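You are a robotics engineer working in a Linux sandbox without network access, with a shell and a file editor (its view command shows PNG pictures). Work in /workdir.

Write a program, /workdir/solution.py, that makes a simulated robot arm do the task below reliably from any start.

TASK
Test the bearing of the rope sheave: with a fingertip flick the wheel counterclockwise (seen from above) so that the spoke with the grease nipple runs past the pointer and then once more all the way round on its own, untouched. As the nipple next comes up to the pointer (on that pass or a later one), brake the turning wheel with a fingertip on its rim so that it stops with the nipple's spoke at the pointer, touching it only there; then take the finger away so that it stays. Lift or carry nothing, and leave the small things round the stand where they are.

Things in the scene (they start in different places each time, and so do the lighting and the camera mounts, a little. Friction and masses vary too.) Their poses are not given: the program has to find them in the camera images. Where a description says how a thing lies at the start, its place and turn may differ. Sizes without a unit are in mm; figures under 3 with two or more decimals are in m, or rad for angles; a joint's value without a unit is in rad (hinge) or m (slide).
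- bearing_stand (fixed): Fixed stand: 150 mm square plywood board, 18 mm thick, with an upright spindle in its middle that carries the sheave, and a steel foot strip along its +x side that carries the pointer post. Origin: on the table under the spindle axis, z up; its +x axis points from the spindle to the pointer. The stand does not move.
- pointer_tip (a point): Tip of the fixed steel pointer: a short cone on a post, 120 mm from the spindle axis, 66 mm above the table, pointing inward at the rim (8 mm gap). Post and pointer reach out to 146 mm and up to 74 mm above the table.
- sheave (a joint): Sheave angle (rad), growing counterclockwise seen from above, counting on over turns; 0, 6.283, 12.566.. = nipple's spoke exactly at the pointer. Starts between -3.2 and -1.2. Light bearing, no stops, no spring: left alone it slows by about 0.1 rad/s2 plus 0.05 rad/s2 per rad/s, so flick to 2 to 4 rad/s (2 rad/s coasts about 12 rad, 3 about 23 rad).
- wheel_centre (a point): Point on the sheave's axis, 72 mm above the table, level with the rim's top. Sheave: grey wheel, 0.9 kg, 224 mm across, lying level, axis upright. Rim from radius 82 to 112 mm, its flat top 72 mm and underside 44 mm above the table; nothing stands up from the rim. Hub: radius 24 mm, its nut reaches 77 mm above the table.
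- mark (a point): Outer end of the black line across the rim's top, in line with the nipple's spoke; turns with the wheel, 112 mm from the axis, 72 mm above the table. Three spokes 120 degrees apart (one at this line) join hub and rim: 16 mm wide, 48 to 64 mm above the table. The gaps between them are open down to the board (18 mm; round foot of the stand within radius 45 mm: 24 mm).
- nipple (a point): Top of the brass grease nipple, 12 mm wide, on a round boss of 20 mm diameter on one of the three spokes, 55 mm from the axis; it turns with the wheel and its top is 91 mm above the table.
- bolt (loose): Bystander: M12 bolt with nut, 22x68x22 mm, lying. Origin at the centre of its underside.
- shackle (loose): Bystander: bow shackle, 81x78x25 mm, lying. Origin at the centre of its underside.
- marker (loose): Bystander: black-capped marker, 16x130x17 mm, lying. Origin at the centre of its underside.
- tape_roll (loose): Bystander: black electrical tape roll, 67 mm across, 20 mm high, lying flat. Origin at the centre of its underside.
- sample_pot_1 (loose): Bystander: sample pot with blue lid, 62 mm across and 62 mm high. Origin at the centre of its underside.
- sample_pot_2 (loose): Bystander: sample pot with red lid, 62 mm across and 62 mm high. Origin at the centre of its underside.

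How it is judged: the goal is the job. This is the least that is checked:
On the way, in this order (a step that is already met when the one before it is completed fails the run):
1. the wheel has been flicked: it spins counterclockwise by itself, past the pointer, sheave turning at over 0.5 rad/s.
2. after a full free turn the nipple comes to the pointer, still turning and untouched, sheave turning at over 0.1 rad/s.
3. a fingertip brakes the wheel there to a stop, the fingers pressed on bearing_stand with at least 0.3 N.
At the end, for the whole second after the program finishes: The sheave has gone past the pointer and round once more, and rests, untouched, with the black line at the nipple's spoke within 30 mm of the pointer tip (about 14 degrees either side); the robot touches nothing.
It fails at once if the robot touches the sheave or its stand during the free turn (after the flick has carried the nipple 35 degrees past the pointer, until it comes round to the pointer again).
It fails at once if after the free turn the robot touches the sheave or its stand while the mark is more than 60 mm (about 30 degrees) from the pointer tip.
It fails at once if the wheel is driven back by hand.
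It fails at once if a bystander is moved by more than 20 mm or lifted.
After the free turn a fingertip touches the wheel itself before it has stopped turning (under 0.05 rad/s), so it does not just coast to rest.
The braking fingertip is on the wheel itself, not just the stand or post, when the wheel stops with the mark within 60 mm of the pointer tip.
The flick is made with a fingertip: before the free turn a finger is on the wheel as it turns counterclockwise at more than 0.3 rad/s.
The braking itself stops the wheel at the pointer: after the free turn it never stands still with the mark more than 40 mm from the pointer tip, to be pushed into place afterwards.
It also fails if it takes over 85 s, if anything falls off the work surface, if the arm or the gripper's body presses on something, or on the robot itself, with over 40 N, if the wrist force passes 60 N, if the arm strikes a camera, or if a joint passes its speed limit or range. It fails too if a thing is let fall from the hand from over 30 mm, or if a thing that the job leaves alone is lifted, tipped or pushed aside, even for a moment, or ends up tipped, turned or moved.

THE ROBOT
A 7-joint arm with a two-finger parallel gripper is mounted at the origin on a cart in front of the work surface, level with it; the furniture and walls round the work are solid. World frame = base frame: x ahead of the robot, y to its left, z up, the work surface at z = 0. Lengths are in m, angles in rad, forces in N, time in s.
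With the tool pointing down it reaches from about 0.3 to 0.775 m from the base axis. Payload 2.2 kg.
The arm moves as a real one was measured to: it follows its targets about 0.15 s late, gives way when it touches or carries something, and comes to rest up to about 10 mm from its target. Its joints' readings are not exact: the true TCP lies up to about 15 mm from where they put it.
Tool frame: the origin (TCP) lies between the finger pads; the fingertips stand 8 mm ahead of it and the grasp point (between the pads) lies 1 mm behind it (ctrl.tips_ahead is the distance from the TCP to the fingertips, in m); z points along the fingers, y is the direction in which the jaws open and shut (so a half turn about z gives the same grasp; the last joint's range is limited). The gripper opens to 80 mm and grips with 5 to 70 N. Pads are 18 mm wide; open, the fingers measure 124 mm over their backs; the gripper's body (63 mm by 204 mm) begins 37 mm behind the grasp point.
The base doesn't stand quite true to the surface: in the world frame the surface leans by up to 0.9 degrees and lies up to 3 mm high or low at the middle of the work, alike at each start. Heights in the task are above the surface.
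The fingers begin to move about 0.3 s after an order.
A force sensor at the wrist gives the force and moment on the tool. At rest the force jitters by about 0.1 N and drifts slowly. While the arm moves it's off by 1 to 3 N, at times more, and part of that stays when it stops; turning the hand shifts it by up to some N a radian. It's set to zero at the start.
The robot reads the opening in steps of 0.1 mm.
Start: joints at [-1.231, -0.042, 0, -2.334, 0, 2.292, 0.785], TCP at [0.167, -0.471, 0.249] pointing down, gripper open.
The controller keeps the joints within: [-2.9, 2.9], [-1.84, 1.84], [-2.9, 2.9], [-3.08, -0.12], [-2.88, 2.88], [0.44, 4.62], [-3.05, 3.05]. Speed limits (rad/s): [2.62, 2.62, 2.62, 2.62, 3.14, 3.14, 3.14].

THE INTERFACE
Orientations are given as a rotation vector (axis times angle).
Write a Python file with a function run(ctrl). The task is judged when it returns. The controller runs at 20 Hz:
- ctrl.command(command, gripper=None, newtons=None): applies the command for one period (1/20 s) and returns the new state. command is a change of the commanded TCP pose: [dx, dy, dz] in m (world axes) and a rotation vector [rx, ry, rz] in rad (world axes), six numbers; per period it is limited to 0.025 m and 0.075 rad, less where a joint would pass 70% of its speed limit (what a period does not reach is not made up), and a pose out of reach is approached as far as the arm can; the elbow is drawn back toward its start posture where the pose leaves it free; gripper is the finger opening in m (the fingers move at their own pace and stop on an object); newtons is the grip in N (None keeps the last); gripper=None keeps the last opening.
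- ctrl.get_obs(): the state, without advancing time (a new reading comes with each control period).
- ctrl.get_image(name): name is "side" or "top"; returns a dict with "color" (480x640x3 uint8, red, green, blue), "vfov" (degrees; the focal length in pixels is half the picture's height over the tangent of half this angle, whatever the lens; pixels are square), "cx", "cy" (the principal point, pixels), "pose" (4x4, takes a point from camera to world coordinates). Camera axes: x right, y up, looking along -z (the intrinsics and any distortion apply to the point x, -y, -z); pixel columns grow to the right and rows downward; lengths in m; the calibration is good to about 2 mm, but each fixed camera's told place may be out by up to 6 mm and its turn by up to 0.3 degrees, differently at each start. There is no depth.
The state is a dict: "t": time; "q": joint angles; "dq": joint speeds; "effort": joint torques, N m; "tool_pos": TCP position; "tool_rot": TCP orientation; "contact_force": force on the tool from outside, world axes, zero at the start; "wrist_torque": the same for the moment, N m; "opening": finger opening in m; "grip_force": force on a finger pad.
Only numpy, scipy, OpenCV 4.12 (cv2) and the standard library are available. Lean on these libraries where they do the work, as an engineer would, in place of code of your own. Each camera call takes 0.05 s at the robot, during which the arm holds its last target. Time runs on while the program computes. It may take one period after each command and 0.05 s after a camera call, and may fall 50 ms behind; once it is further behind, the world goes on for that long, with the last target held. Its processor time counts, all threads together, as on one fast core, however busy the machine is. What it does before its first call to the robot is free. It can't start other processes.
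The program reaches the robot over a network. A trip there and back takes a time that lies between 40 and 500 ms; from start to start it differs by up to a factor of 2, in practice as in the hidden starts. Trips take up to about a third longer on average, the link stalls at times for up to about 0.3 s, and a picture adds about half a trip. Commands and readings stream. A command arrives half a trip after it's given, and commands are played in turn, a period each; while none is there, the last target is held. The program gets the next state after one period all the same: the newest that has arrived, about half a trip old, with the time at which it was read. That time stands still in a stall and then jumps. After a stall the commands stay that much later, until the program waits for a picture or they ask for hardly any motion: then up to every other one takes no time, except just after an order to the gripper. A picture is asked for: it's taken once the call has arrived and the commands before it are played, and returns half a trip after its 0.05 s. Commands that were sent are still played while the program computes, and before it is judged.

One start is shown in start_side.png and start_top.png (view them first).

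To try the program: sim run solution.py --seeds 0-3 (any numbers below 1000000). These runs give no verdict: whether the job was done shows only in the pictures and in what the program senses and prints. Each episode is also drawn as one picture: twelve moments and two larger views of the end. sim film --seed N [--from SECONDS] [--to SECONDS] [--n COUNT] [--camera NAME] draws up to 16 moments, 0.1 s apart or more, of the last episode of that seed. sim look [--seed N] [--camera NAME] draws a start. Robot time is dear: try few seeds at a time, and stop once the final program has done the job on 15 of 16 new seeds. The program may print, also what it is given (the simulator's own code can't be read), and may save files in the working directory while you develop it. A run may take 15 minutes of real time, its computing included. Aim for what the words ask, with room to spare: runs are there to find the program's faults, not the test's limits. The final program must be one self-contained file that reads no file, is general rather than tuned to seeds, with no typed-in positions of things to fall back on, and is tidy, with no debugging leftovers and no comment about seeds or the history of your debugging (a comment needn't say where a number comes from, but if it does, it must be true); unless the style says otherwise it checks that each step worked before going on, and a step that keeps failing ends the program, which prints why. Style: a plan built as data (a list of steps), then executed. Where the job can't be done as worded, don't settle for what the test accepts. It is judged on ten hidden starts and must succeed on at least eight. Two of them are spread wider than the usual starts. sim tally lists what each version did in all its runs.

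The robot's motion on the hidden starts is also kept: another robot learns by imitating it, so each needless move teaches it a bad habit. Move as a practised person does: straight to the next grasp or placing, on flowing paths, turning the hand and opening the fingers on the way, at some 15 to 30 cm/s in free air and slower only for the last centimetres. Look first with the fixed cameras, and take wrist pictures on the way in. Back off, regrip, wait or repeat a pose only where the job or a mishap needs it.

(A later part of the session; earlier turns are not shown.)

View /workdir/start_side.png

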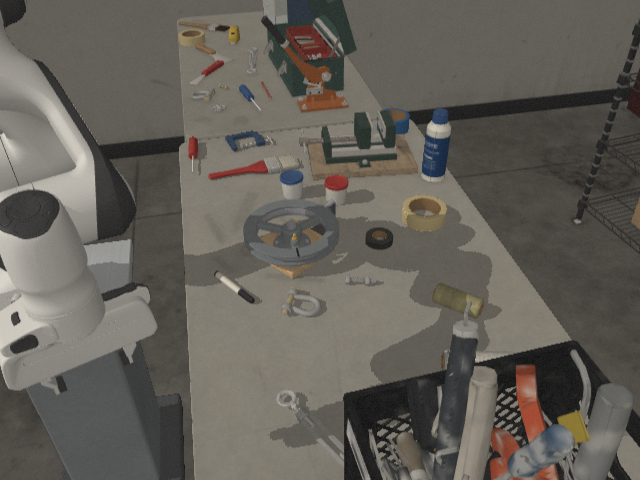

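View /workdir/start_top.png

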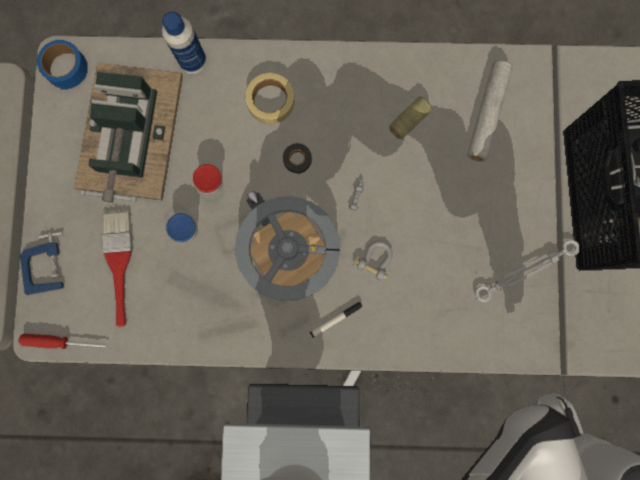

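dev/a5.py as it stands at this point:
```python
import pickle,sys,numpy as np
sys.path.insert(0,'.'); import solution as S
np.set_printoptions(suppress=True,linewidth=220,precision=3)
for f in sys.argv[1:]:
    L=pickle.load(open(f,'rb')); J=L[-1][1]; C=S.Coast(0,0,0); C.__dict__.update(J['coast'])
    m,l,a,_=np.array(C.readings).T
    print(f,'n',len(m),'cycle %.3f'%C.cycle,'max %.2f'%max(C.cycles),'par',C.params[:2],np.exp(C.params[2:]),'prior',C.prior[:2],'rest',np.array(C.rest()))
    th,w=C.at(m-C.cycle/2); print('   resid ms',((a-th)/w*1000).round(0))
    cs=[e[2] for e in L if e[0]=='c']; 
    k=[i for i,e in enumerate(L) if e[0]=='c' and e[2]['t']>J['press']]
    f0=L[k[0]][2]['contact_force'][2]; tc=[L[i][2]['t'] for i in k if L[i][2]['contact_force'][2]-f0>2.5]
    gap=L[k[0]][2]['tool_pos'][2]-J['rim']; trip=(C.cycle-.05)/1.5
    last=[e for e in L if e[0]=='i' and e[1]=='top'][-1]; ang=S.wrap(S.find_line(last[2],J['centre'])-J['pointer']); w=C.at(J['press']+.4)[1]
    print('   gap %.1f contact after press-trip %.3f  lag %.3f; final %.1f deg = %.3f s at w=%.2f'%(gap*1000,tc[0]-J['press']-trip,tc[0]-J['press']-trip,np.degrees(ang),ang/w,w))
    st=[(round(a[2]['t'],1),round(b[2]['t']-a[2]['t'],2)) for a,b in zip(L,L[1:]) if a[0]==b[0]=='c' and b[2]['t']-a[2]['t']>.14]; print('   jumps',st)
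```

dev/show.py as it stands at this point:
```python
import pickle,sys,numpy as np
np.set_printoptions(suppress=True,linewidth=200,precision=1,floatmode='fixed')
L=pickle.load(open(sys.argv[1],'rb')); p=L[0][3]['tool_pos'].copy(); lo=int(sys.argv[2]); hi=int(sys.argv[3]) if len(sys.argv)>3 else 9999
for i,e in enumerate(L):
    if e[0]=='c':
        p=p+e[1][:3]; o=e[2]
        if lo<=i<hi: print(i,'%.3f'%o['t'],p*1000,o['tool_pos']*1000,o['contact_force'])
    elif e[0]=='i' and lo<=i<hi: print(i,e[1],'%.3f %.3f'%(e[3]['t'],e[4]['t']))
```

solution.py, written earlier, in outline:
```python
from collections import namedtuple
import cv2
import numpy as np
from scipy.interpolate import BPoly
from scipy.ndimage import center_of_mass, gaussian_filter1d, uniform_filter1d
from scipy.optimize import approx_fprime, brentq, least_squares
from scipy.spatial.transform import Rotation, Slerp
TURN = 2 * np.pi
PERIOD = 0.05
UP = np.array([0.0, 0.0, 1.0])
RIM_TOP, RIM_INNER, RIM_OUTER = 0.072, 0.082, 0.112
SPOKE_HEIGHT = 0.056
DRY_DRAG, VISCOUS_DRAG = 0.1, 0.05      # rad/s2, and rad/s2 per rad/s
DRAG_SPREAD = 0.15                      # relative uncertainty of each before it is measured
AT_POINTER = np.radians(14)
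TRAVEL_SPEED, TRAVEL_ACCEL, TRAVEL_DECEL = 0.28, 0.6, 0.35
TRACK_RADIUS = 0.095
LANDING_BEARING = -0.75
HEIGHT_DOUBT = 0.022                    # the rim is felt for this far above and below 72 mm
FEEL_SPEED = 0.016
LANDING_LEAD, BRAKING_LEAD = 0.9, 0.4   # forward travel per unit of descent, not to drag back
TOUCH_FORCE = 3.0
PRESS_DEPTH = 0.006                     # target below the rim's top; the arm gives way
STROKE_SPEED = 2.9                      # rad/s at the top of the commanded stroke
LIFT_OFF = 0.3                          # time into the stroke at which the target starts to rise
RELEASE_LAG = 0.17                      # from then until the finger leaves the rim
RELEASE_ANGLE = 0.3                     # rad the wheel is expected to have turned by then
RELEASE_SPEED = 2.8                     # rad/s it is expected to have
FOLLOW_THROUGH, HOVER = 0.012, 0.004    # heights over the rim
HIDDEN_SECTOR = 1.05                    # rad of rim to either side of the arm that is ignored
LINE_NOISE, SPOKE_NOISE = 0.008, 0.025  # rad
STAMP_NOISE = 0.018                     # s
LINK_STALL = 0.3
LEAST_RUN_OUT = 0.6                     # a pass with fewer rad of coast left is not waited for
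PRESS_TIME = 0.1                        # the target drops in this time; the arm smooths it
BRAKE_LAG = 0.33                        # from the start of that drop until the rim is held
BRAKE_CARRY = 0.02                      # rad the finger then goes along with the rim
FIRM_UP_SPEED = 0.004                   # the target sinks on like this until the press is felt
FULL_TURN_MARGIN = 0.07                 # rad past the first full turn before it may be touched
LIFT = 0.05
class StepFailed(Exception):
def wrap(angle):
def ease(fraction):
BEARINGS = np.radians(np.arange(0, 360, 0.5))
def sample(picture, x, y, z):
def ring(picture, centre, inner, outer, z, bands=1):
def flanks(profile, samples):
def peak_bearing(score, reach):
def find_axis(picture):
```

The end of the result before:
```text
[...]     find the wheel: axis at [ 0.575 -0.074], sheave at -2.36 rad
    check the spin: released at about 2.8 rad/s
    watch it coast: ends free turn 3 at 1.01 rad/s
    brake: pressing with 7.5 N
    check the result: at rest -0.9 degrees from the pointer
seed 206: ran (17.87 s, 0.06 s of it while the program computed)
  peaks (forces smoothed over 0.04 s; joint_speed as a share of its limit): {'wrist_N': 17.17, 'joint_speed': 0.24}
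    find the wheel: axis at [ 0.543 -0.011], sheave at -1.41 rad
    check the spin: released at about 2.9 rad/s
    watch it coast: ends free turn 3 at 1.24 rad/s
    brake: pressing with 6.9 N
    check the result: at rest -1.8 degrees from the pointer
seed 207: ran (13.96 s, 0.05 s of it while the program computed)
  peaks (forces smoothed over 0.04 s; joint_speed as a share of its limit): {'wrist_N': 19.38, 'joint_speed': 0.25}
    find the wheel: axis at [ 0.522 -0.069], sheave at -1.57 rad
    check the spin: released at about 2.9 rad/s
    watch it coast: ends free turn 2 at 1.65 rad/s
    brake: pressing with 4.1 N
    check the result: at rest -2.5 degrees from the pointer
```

```bash
cd /workdir; cat solution.py dev/wrap.py > dev/try.py; sim run dev/try.py --seeds 203 | grep -E "result|log"; f=$(ls dev/logs/* | tail -1); python3 dev/a5.py $f; python3 dev/show.py $f 112
```

```text
    check the result: at rest +13.4 degrees from the pointer
    log /workdir/dev/logs/017_4641.pkl
dev/logs/017_4641.pkl n 14 cycle 0.408 max 0.64 par [-2.669  2.817] [0.971 0.974] prior [-2.254  2.8  ] rest [19.119  0.892]
   resid ms [109.  -5. -13.   1.  16.  -7.  18.  32.  -5. -36.  -0.  -5.  40.  35.]
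   gap 5.6 contact after press-trip 0.513  lag 0.513; final 13.4 deg = 0.175 s at w=1.34
   jumps [(3.5, 0.27), (11.8, 0.23)]
112 top 9.000 9.425
113 top 9.425 9.858
114 top 9.858 10.275
115 top 10.275 10.667
116 top 10.667 11.000
117 top 11.000 11.517
118 11.558 [ 443.2 -144.6   91.0] [ 441.0 -145.1   92.6] [ 0.1 -0.1  0.0]
119 11.608 [ 443.2 -144.6   91.0] [ 441.0 -145.1   92.6] [-0.1 -0.2  0.1]
120 11.658 [ 443.2 -144.6   91.0] [ 440.9 -145.1   92.6] [ 0.2 -0.1  0.0]
121 11.708 [ 443.2 -144.6   91.0] [ 440.9 -145.1   92.6] [-0.0 -0.2 -0.1]
122 11.750 [ 443.2 -144.6   91.0] [ 440.9 -145.1   92.6] [ 0.1 -0.1  0.1]
123 11.783 [ 443.2 -144.6   91.0] [ 440.9 -145.1   92.6] [ 0.1 -0.1 -0.0]
124 11.783 [ 443.2 -144.6   91.0] [ 440.9 -145.1   92.6] [ 0.1 -0.1 -0.0]
125 11.783 [ 443.2 -144.6   91.0] [ 440.9 -145.1   92.6] [ 0.1 -0.1 -0.0]
126 11.783 [ 443.2 -144.6   91.0] [ 440.9 -145.1   92.6] [ 0.1 -0.1 -0.0]
127 11.783 [ 443.2 -144.6   91.0] [ 440.9 -145.1   92.6] [ 0.1 -0.1 -0.0]
128 12.017 [ 443.2 -144.6   91.0] [ 440.9 -145.1   92.6] [ 0.1 -0.3  0.0]
129 12.067 [ 443.2 -144.6   91.0] [ 440.9 -145.1   92.6] [ 0.1 -0.1 -0.0]
130 12.158 [ 443.2 -144.6   91.0] [ 441.0 -145.1   92.6] [ 0.1 -0.1  0.1]
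131 12.200 [ 443.2 -144.6   91.0] [ 441.0 -145.1   92.6] [ 0.2 -0.3 -0.1]
132 12.233 [ 443.6 -146.3   86.6] [ 441.0 -145.1   92.6] [ 0.2 -0.2  0.1]
133 12.283 [ 444.1 -148.3   81.6] [ 441.0 -145.1   92.6] [ 0.0 -0.2 -0.1]
134 12.367 [ 444.1 -148.5   81.0] [ 440.9 -145.1   92.6] [ 0.1 -0.3  0.0]
135 12.400 [ 444.1 -148.6   80.8] [ 441.0 -145.1   92.6] [ 0.1 -0.1  0.0]
136 12.450 [ 444.2 -148.7   80.6] [ 441.0 -145.1   92.6] [ 0.2 -0.1  0.2]
137 12.500 [ 444.2 -148.7   80.4] [ 441.0 -145.1   92.6] [0.2 0.0 0.1]
138 12.550 [ 444.2 -148.8   80.2] [ 441.0 -145.0   92.6] [ 0.2 -0.0 -0.0]
139 12.617 [ 444.2 -148.9   80.0] [ 441.0 -144.9   92.6] [ 0.4 -0.0 -0.0]
140 12.667 [ 444.2 -149.0   79.8] [ 441.0 -144.8   92.6] [ 0.4 -0.1  0.2]
141 12.708 [ 444.3 -149.0   79.6] [ 441.0 -144.8   92.6] [ 0.2 -0.2  0.2]
142 12.758 [ 444.3 -149.1   79.4] [ 441.0 -144.8   92.6] [ 0.3 -0.2  0.5]
143 12.767 [ 444.3 -149.2   79.2] [ 441.0 -144.8   92.6] [ 0.3 -0.0  0.5]
144 12.808 [ 444.3 -149.3   79.0] [ 440.7 -145.0   92.2] [-0.1  0.1  1.1]
145 12.858 [ 444.4 -149.3   78.8] [ 439.9 -145.5   90.7] [-0.5  0.1  0.4]
146 12.950 [ 444.4 -149.4   78.6] [ 438.8 -147.6   87.3] [-9.3 -1.1 20.9]
147 12.992 [ 444.4 -149.5   78.4] [ 438.9 -149.2   87.6] [-0.1 -1.0  1.2]
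148 13.042 [ 444.4 -149.6   78.2] [ 439.1 -150.1   87.5] [-0.8 -1.4  5.1]
149 13.117 [ 444.4 -149.7   78.0] [ 439.1 -150.1   87.5] [-3.9 -0.9  7.8]
150 13.158 [ 444.4 -149.7   79.4] [ 439.1 -150.2   87.5] [-3.6 -1.1  8.0]
151 13.208 [ 444.4 -149.7   83.2] [ 439.1 -150.2   87.4] [-2.0 -0.6  7.4]
152 13.250 [ 444.4 -149.7   88.8] [ 439.1 -150.2   87.4] [-3.2 -0.7  8.4]
153 13.300 [ 444.4 -149.7   95.6] [ 439.1 -150.2   87.4] [-2.8 -0.7  7.8]
154 13.367 [ 444.4 -149.7  103.0] [ 439.1 -150.2   87.4] [-2.8 -0.7  8.2]
155 13.417 [ 444.4 -149.7  110.4] [ 439.1 -150.2   87.4] [-2.8 -0.7  8.2]
156 13.450 [ 444.4 -149.7  117.2] [ 439.1 -150.2   87.4] [-2.6 -0.8  8.3]
157 13.500 [ 444.4 -149.7  122.8] [ 439.1 -150.2   87.4] [-2.3 -0.6  8.6]
158 13.542 [ 444.4 -149.7  126.6] [ 439.1 -150.2   87.4] [-2.5 -0.7  8.7]
159 13.592 [ 444.4 -149.7  128.0] [ 439.1 -150.2   87.4] [-2.3 -0.7  8.6]
160 top 13.592 14.267
161 top 14.267 14.742
```

```bash
cd /workdir; cat > dev/exp2.py <<'E'
import numpy as np
def run(ctrl):
    T=[]; sign=[1]
    def c(d=0):
        o=ctrl.command([0,0,d,0,0,0]); T.append(o['t']); return o
    def test():
        z0=ctrl.get_obs()['tool_pos'][2]; r=np.array(T[-20:])+.05*np.arange(20)[::-1]; now=r[r>r.max()-.09].mean()
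        sign[0]*=-1; R=[c(.012*sign[0])]+[c() for _ in range(17)]
        z=np.maximum.accumulate([abs(o['tool_pos'][2]-z0) for o in R]); t=[o['t'] for o in R]
        return sign[0],round(np.interp(.004,z,t)-now,3),'maxjump %.2f'%np.diff(t).max()
    for i in range(20): c()
    for i in range(5): print('base',test())
    ks=[0,3,6,1,10,2,4,0,3]*3
    while T[-1]<70:
        c()
        if T[-1]-T[-2]>.15:
            j=T[-1]-T[-2]; n=T.count(T[-2])-1; k=ks.pop(0)
            for i in range(k): c()
            print('stall %.2f frozen %d k %d'%(j,n,k),test())
E
sim run dev/exp2.py --seeds 203,35 | grep -v -E "drawn|peaks"
```

```text
seed 203: ran (71.6 s)
  printed:
    base (-1, np.float64(0.45), 'maxjump 0.09')
    base (1, np.float64(0.518), 'maxjump 0.09')
    base (-1, np.float64(0.461), 'maxjump 0.10')
    base (1, np.float64(0.575), 'maxjump 0.24')
    base (-1, np.float64(0.473), 'maxjump 0.11')
    stall 0.19 frozen 1 k 0 (1, np.float64(0.535), 'maxjump 0.26')
    stall 0.22 frozen 2 k 3 (-1, np.float64(0.504), 'maxjump 0.11')
    stall 0.20 frozen 2 k 6 (1, np.float64(0.518), 'maxjump 0.12')
    stall 0.22 frozen 3 k 1 (-1, np.float64(0.516), 'maxjump 0.07')
    stall 0.16 frozen 3 k 10 (1, np.float64(0.49), 'maxjump 0.10')
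    stall 0.23 frozen 3 k 2 (-1, np.float64(0.471), 'maxjump 0.08')
    stall 0.25 frozen 3 k 4 (1, np.float64(0.506), 'maxjump 0.12')
    stall 0.19 frozen 3 k 0 (-1, np.float64(0.487), 'maxjump 0.08')
    stall 0.18 frozen 2 k 3 (1, np.float64(0.471), 'maxjump 0.06')
seed 35: ran (71.54 s)
  printed:
    base (-1, np.float64(0.403), 'maxjump 0.11')
    base (1, np.float64(0.452), 'maxjump 0.11')
    base (-1, np.float64(0.458), 'maxjump 0.17')
    base (1, np.float64(0.452), 'maxjump 0.10')
    base (-1, np.float64(0.473), 'maxjump 0.08')
    stall 0.23 frozen 3 k 0 (1, np.float64(0.48), 'maxjump 0.08')
    stall 0.22 frozen 3 k 3 (-1, np.float64(0.445), 'maxjump 0.08')
2 run
```

```bash
cd /workdir; python3 dev/show.py dev/logs/014* 118 | head -45; cat > dev/exp2.py <<'E'
import numpy as np
def run(ctrl):
    T=[]; sign=[1]
    def c(d=0,**k):
        o=ctrl.command(np.array([0,0,d,0,0,0.]),**k); T.append(o['t']); return o
    for i in range(40): c(gripper=0.0,newtons=40)
    while T[-1]<50:
        a=ctrl.get_obs()['t']; ctrl.get_image('top'); T[:]=[ctrl.get_obs()['t']]; cyc=T[0]-a
        for i in range(14): c()
        z0=ctrl.get_obs()['tool_pos'][2]; r=np.array(T)+.05*np.arange(15)[::-1]; now=r[r>r.max()-.09].mean()
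        sign[0]*=-1; R=[c(.012*sign[0])]+[c(-.0002*sign[0]*(i<0)) for i in range(15)]
        z=np.maximum.accumulate([abs(o['tool_pos'][2]-z0) for o in R]); t=[o['t'] for o in R]
        print('%.1f cyc %.2f'%(now,cyc),sign[0],'%.3f'%(np.interp(.004,z,t)-now),['%.2f..%.2f'%(a-now,b-now) for a,b in zip(T,T[1:]) if b-a>.14])
E
sim run dev/exp2.py --seeds 203 | grep -v -E "drawn|peaks"
```

```text
118 top 11.267 11.658
119 top 11.658 12.042
120 top 12.042 12.392
121 top 12.392 12.758
122 top 12.758 13.133
123 top 13.133 13.533
124 top 13.533 13.933
125 13.983 [ 487.6 -172.3   91.3] [ 485.4 -172.2   92.6] [ 0.2  0.2 -0.0]
126 14.033 [ 487.6 -172.3   91.3] [ 485.4 -172.1   92.6] [0.2 0.1 0.1]
127 14.067 [ 487.6 -172.3   91.3] [ 485.4 -172.1   92.6] [0.3 0.3 0.0]
128 14.117 [ 487.6 -172.3   91.3] [ 485.4 -172.1   92.6] [ 0.1  0.2 -0.2]
129 14.158 [ 487.6 -172.3   91.3] [ 485.4 -172.2   92.6] [0.3 0.1 0.1]
130 14.225 [ 487.6 -172.3   91.3] [ 485.4 -172.2   92.6] [0.1 0.0 0.0]
131 14.275 [ 487.6 -172.3   91.3] [ 485.4 -172.2   92.6] [0.2 0.2 0.1]
132 14.325 [ 487.6 -172.3   91.3] [ 485.4 -172.1   92.6] [0.3 0.0 0.1]
133 14.367 [ 487.6 -172.3   91.3] [ 485.4 -172.1   92.6] [ 0.3  0.2 -0.1]
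134 14.417 [ 487.6 -172.3   91.3] [ 485.4 -172.1   92.6] [0.2 0.1 0.1]
135 14.467 [ 487.6 -172.3   91.3] [ 485.4 -172.1   92.6] [ 0.1  0.2 -0.2]
136 14.467 [ 488.1 -173.9   87.1] [ 485.4 -172.1   92.6] [ 0.1  0.2 -0.2]
137 14.467 [ 488.7 -175.8   82.1] [ 485.4 -172.1   92.6] [ 0.1  0.2 -0.2]
138 14.467 [ 488.8 -176.1   81.3] [ 485.4 -172.1   92.6] [ 0.1  0.2 -0.2]
139 14.467 [ 488.8 -176.1   81.3] [ 485.4 -172.1   92.6] [ 0.1  0.2 -0.2]
140 14.717 [ 488.8 -176.1   81.3] [ 485.3 -172.2   92.6] [ 0.2  0.4 -0.1]
141 14.750 [ 488.8 -176.1   81.3] [ 485.3 -172.3   92.6] [0.2 0.1 0.1]
142 14.800 [ 488.8 -176.1   81.3] [ 485.3 -172.3   92.6] [ 0.3 -0.0 -0.2]
143 14.850 [ 488.8 -176.1   81.3] [ 485.3 -172.3   92.6] [ 0.1 -0.1 -0.1]
144 14.908 [ 488.8 -176.1   81.3] [ 485.3 -172.3   92.6] [ 0.4  0.0 -0.0]
145 14.958 [ 488.8 -176.1   81.3] [ 485.3 -172.4   92.6] [0.4 0.1 0.1]
146 15.033 [ 488.8 -176.1   81.3] [ 485.1 -172.5   92.3] [ 0.5 -0.1  0.4]
147 15.058 [ 488.8 -176.1   81.3] [ 484.8 -172.7   91.8] [0.1 0.0 0.6]
148 15.108 [ 488.8 -176.1   81.3] [ 483.7 -173.3   90.0] [-0.2  1.2  0.6]
149 15.175 [ 488.8 -176.1   81.3] [ 483.0 -174.8   87.7] [-5.7 -1.5 14.8]
150 15.217 [ 488.8 -176.1   81.3] [ 483.4 -176.5   88.0] [ 0.3 -0.8  0.7]
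151 15.250 [ 488.8 -176.1   81.3] [ 483.6 -177.2   87.8] [-2.0 -1.1  8.1]
152 15.333 [ 488.8 -176.1   81.3] [ 483.8 -177.5   87.9] [-2.8 -0.3  5.7]
153 15.383 [ 488.8 -176.1   82.7] [ 483.7 -177.5   87.9] [-2.4 -0.6  5.8]
154 15.433 [ 488.8 -176.1   86.5] [ 483.7 -177.5   87.9] [-2.5 -0.7  6.4]
155 15.483 [ 488.8 -176.1   92.1] [ 483.7 -177.5   87.9] [-2.3 -0.8  6.8]
156 15.533 [ 488.8 -176.1   98.9] [ 483.7 -177.5   87.8] [-2.3 -0.6  6.8]
157 15.567 [ 488.8 -176.1  106.3] [ 483.7 -177.5   87.9] [-2.4 -0.7  7.3]
158 15.617 [ 488.8 -176.1  113.7] [ 483.7 -177.5   87.9] [-2.2 -0.6  7.1]
159 15.675 [ 488.8 -176.1  120.5] [ 483.8 -177.5   87.9] [-2.4 -0.8  7.0]
160 15.725 [ 488.8 -176.1  126.1] [ 483.8 -177.6   87.8] [-2.6 -0.8  7.2]
161 15.767 [ 488.8 -176.1  129.9] [ 483.8 -177.6   87.9] [-2.4 -0.8  7.2]
162 15.833 [ 488.8 -176.1  131.3] [ 483.8 -177.6   87.9] [-2.7 -0.5  7.3]
seed 203: ran (52.34 s)
  printed:
    3.1 cyc 0.48 -1 0.472 ['0.48..0.73']
    5.0 cyc 0.43 1 0.508 []
    6.9 cyc 0.39 -1 0.466 []
    8.8 cyc 0.44 1 0.506 []
    10.8 cyc 0.45 -1 0.500 ['0.18..0.38']
    12.8 cyc 0.52 1 0.502 []
    14.8 cyc 0.42 -1 0.461 ['0.21..0.43']
    16.8 cyc 0.53 1 0.555 ['-0.08..0.16']
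    18.8 cyc 0.51 -1 0.497 []
    20.7 cyc 0.44 1 0.459 []
    22.7 cyc 0.47 -1 0.513 []
    24.6 cyc 0.45 1 0.470 ['-0.56..-0.35']
    26.6 cyc 0.45 -1 0.470 []
    28.6 cyc 0.48 1 0.581 ['-0.00..0.14']
    30.5 cyc 0.49 -1 0.457 []
    32.4 cyc 0.39 1 0.496 []
    34.3 cyc 0.46 -1 0.477 []
    36.3 cyc 0.46 1 0.483 []
    38.1 cyc 0.38 -1 0.484 []
    40.1 cyc 0.47 1 0.497 ['-0.25..-0.09', '0.30..0.45']
    42.2 cyc 0.57 -1 0.471 []
    44.1 cyc 0.41 1 0.438 ['0.29..0.55']
    46.1 cyc 0.49 -1 0.494 []
    48.0 cyc 0.43 1 0.496 []
    50.0 cyc 0.47 -1 0.459 []
1 run
```

```bash
cd /workdir; python3 - <<'E'
import pickle,sys,numpy as np,cv2,subprocess
sys.path.insert(0,'.'); import solution as S
D=pickle.load(open('dev/probe_2358.pkl','rb')); R=[]
for s in range(300,360):
    f=subprocess.run(['sim','look','--seed',str(s),'--camera','top'],capture_output=True,text=True).stdout.split()[-1]
    im=dict(D['top']); im['color']=cv2.imread(f)[...,::-1].copy(); c=S.find_axis(im); p=S.find_pointer(im,c); l=S.find_line(im,c)
    R.append([s,*c,np.degrees(S.wrap(p)),(l-p)%S.TURN-S.TURN])
R=np.array(R); np.set_printoptions(suppress=True,precision=2)
for k in range(1,5): print(R[R[:,k].argmin()],R[R[:,k].argmax()])
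E
```

```text
[353.     0.47  -0.03  49.87  -1.25] [309.     0.64  -0.05  35.09  -2.69]
[354.     0.52  -0.16  48.6   -1.5 ] [339.     0.55   0.16  41.38  -2.82]
[312.     0.56  -0.04 -54.41  -2.09] [357.     0.52  -0.09  64.62  -2.96]
[341.     0.55   0.05  48.64  -3.06] [315.     0.6   -0.04  22.03  -1.21]
```

```bash
cd /workdir; sim run solution.py --seeds 353,309,354,339,312,357,341,315 | grep -E "^seed.*(ran|draw)|peaks|fail|Stop|Error|result|watch|spin|brake|axis"; sim tally
```

```text
seed 353: ran (17.99 s, 0.06 s of it while the program computed)
  peaks (forces smoothed over 0.04 s; joint_speed as a share of its limit): {'wrist_N': 18.27, 'joint_speed': 0.27}
    find the wheel: axis at [ 0.476 -0.06 ], sheave at -1.25 rad
    check the spin: released at about 2.8 rad/s
    watch it coast: ends free turn 3 at 1.12 rad/s
    brake: pressing with 8.0 N
    check the result: at rest -0.0 degrees from the pointer
seed 309: ran (22.53 s, 0.06 s of it while the program computed)
  peaks (forces smoothed over 0.04 s; joint_speed as a share of its limit): {'wrist_N': 14.82, 'joint_speed': 0.22}
    find the wheel: axis at [ 0.628 -0.049], sheave at -2.70 rad
    check the spin: released at about 3.4 rad/s
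    watch it coast: ends free turn 4 at 0.71 rad/s
    brake: pressing with 7.4 N
    check the result: at rest +1.1 degrees from the pointer
seed 354: ran (17.73 s, 0.07 s of it while the program computed)
  peaks (forces smoothed over 0.04 s; joint_speed as a share of its limit): {'wrist_N': 16.82, 'joint_speed': 0.24}
    find the wheel: axis at [ 0.505 -0.17 ], sheave at -1.50 rad
    check the spin: released at about 3.0 rad/s
    watch it coast: ends free turn 3 at 1.05 rad/s
    brake: pressing with 5.0 N
    check the result: at rest -2.5 degrees from the pointer
seed 339: ran (16.82 s, 0.05 s of it while the program computed)
  peaks (forces smoothed over 0.04 s; joint_speed as a share of its limit): {'wrist_N': 17.62, 'joint_speed': 0.27}
    find the wheel: axis at [0.534 0.143], sheave at -2.82 rad
    check the spin: released at about 2.7 rad/s
    watch it coast: ends free turn 2 at 1.13 rad/s
    brake: pressing with 8.4 N
    check the result: at rest +2.3 degrees from the pointer
seed 312: ran (18.94 s, 0.06 s of it while the program computed)
  peaks (forces smoothed over 0.04 s; joint_speed as a share of its limit): {'wrist_N': 19.42, 'joint_speed': 0.23}
    find the wheel: axis at [ 0.55  -0.057], sheave at -2.10 rad
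    check the spin: released at about 2.9 rad/s
    watch it coast: ends free turn 3 at 1.05 rad/s
    brake: pressing with 7.1 N
    check the result: at rest -2.8 degrees from the pointer
seed 357: ran (17.79 s, 0.05 s of it while the program computed)
  peaks (forces smoothed over 0.04 s; joint_speed as a share of its limit): {'wrist_N': 17.71, 'joint_speed': 0.25}
    find the wheel: axis at [ 0.51  -0.122], sheave at -2.97 rad
    check the spin: released at about 3.0 rad/s
    watch it coast: ends free turn 3 at 1.25 rad/s
    brake: pressing with 6.8 N
    check the result: at rest -0.1 degrees from the pointer
seed 341: ran (18.32 s)
  peaks (forces smoothed over 0.04 s; joint_speed as a share of its limit): {'wrist_N': 16.65, 'joint_speed': 0.24}
    find the wheel: axis at [0.556 0.047], sheave at -3.07 rad
    check the spin: released at about 2.9 rad/s
    watch it coast: ends free turn 3 at 1.30 rad/s
    brake: pressing with 8.2 N
    check the result: at rest -1.2 degrees from the pointer
seed 315: ran (23.04 s, 0.05 s of it while the program computed)
  peaks (forces smoothed over 0.04 s; joint_speed as a share of its limit): {'wrist_N': 16.91, 'joint_speed': 0.22}
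    find the wheel: axis at [ 0.583 -0.053], sheave at -1.21 rad
    check the spin: released at about 2.9 rad/s
    watch it coast: ends free turn 4 at 0.79 rad/s
    brake: pressing with 6.7 N
    check the result: at rest -4.0 degrees from the pointer
seed 309 drawn, picture: /workdir/pics/film_43_309.png
seed 312 drawn, picture: /workdir/pics/film_43_312.png
seed 315 drawn, picture: /workdir/pics/film_43_315.png
seed 339 drawn, picture: /workdir/pics/film_43_339.png
seed 341 drawn, picture: /workdir/pics/film_43_341.png
seed 353 drawn, picture: /workdir/pics/film_43_353.png
seed 354 drawn, picture: /workdir/pics/film_43_354.png
seed 357 drawn, picture: /workdir/pics/film_43_357.png
version 1, dev/probe.py: 2 runs, on seeds 0-1; peak wrist force 2 N, highest fall 0 mm, largest shift of a thing to be left alone 0 mm
version 2, dev/try.py: 2 runs, on seeds 0-1; peak wrist force 35 N, highest fall 0 mm, largest shift of a thing to be left alone 0 mm
version 3, dev/try.py: 3 runs, on seeds 2-4; peak wrist force 18 N, highest fall 0 mm, largest shift of a thing to be left alone 0 mm
version 4, dev/try.py: 4 runs, on seeds 12-15; peak wrist force 20 N, highest fall 0 mm, largest shift of a thing to be left alone 0 mm
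version 5, dev/try.py: 4 runs, on seeds 2,15,28,46; peak wrist force 18 N, highest fall 0 mm, largest shift of a thing to be left alone 0 mm
version 6, dev/try.py: 4 runs, on seeds 2,7,33,35; peak wrist force 20 N, highest fall 0 mm, largest shift of a thing to be left alone 0 mm
version 7, solution.py: 4 runs, on seeds 100-103; peak wrist force 21 N, highest fall 0 mm, largest shift of a thing to be left alone 0 mm
version 8, solution.py as it stands: 16 runs, on seeds 200-207,309,312,315,339,341,353-354,357; peak wrist force 21 N, highest fall 0 mm, largest shift of a thing to be left alone 0 mm
version 9, dev/try.py: 1 runs, on seeds 203; peak wrist force 20 N, highest fall 0 mm, largest shift of a thing to be left alone 0 mm
version 10, dev/exp2.py: 2 runs, on seeds 35,203; peak wrist force 1 N, highest fall 0 mm, largest shift of a thing to be left alone 0 mm
version 11, dev/exp2.py: 1 runs, on seeds 203; peak wrist force 1 N, highest fall 0 mm, largest shift of a thing to be left alone 0 mm
```

View /workdir/pics/film_43_312.png

```bash
cd /workdir; sed -n 23,62p solution.py; grep -n -i -E "seed|debug|pickle|open\(" solution.py; rm -rf __pycache__
```

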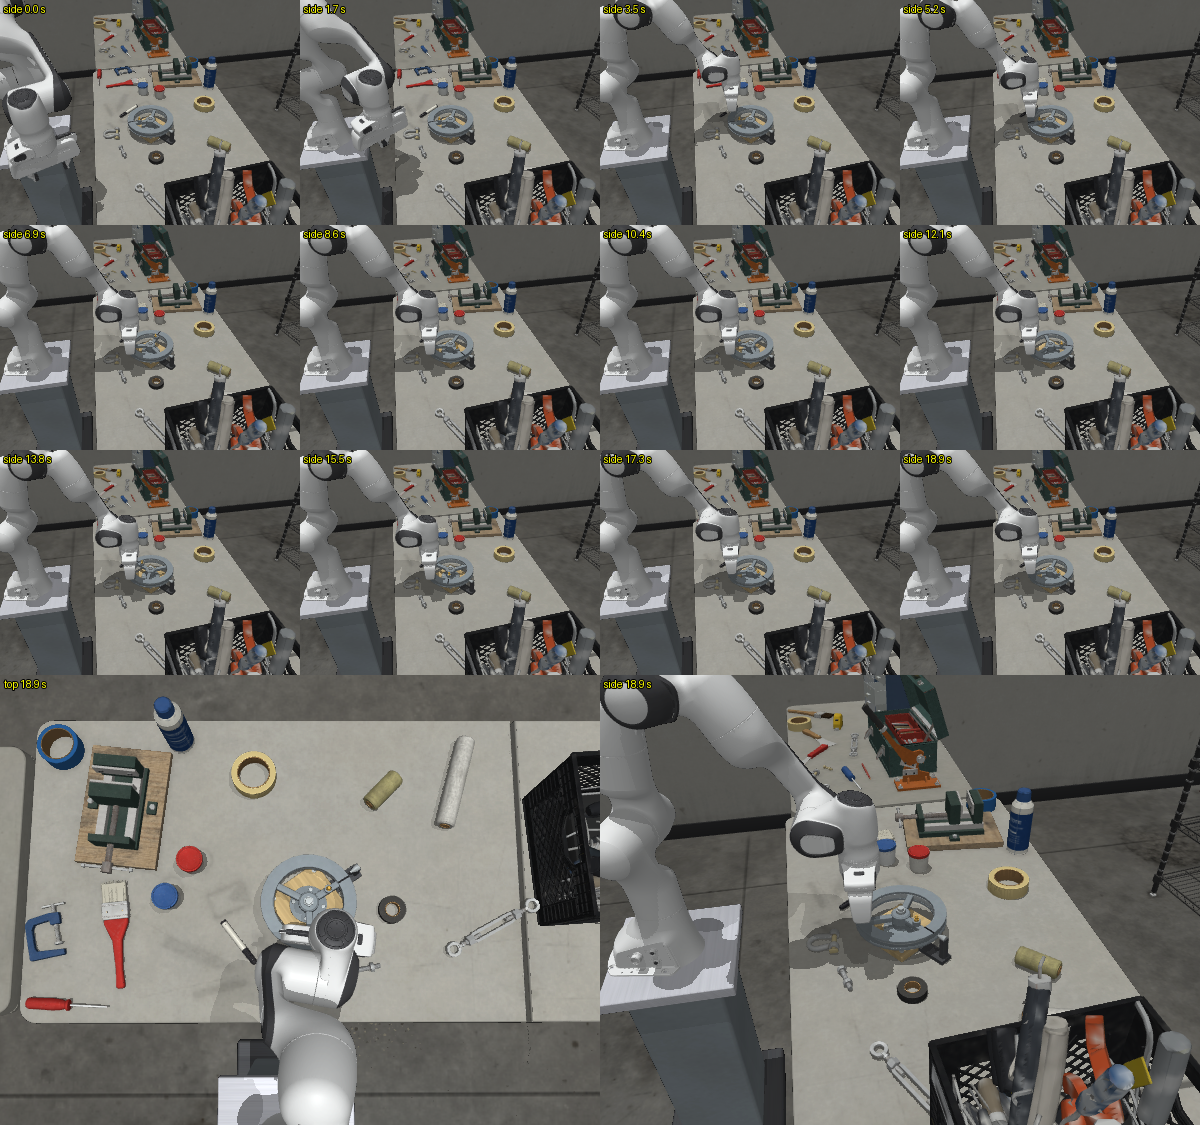

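```text
# The sheave and its stand.
RIM_TOP, RIM_INNER, RIM_OUTER = 0.072, 0.082, 0.112
SPOKE_HEIGHT = 0.056
DRY_DRAG, VISCOUS_DRAG = 0.1, 0.05      # rad/s2, and rad/s2 per rad/s
DRAG_SPREAD = 0.15                      # relative uncertainty of each before it is measured
AT_POINTER = np.radians(14)

# Reaching the rim. Bearings are counted from the point of the rim nearest the robot.
TRAVEL_SPEED, TRAVEL_ACCEL, TRAVEL_DECEL = 0.28, 0.6, 0.35
TRACK_RADIUS = 0.095
LANDING_BEARING = -0.75
HEIGHT_DOUBT = 0.022                    # the rim is felt for this far above and below 72 mm
FEEL_SPEED = 0.016
LANDING_LEAD, BRAKING_LEAD = 0.9, 0.4   # forward travel per unit of descent, not to drag back
TOUCH_FORCE = 3.0
PRESS_DEPTH = 0.006                     # target below the rim's top; the arm gives way

# Flicking.
STROKE_SPEED = 2.9                      # rad/s at the top of the commanded stroke
LIFT_OFF = 0.3                          # time into the stroke at which the target starts to rise
RELEASE_LAG = 0.17                      # from then until the finger leaves the rim
RELEASE_ANGLE = 0.3                     # rad the wheel is expected to have turned by then
RELEASE_SPEED = 2.8                     # rad/s it is expected to have
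FOLLOW_THROUGH, HOVER = 0.012, 0.004    # heights over the rim

# Watching.
HIDDEN_SECTOR = 1.05                    # rad of rim to either side of the arm that is ignored
LINE_NOISE, SPOKE_NOISE = 0.008, 0.025  # rad
STAMP_NOISE = 0.018                     # s
LINK_STALL = 0.3
LEAST_RUN_OUT = 0.6                     # a pass with fewer rad of coast left is not waited for

# Braking.
PRESS_TIME = 0.1                        # the target drops in this time; the arm smooths it
BRAKE_LAG = 0.33                        # from the start of that drop until the rim is held
BRAKE_CARRY = 0.02                      # rad the finger then goes along with the rim
FIRM_UP_SPEED = 0.004                   # the target sinks on like this until the press is felt
FULL_TURN_MARGIN = 0.07                 # rad past the first full turn before it may be touched
LIFT = 0.05
```

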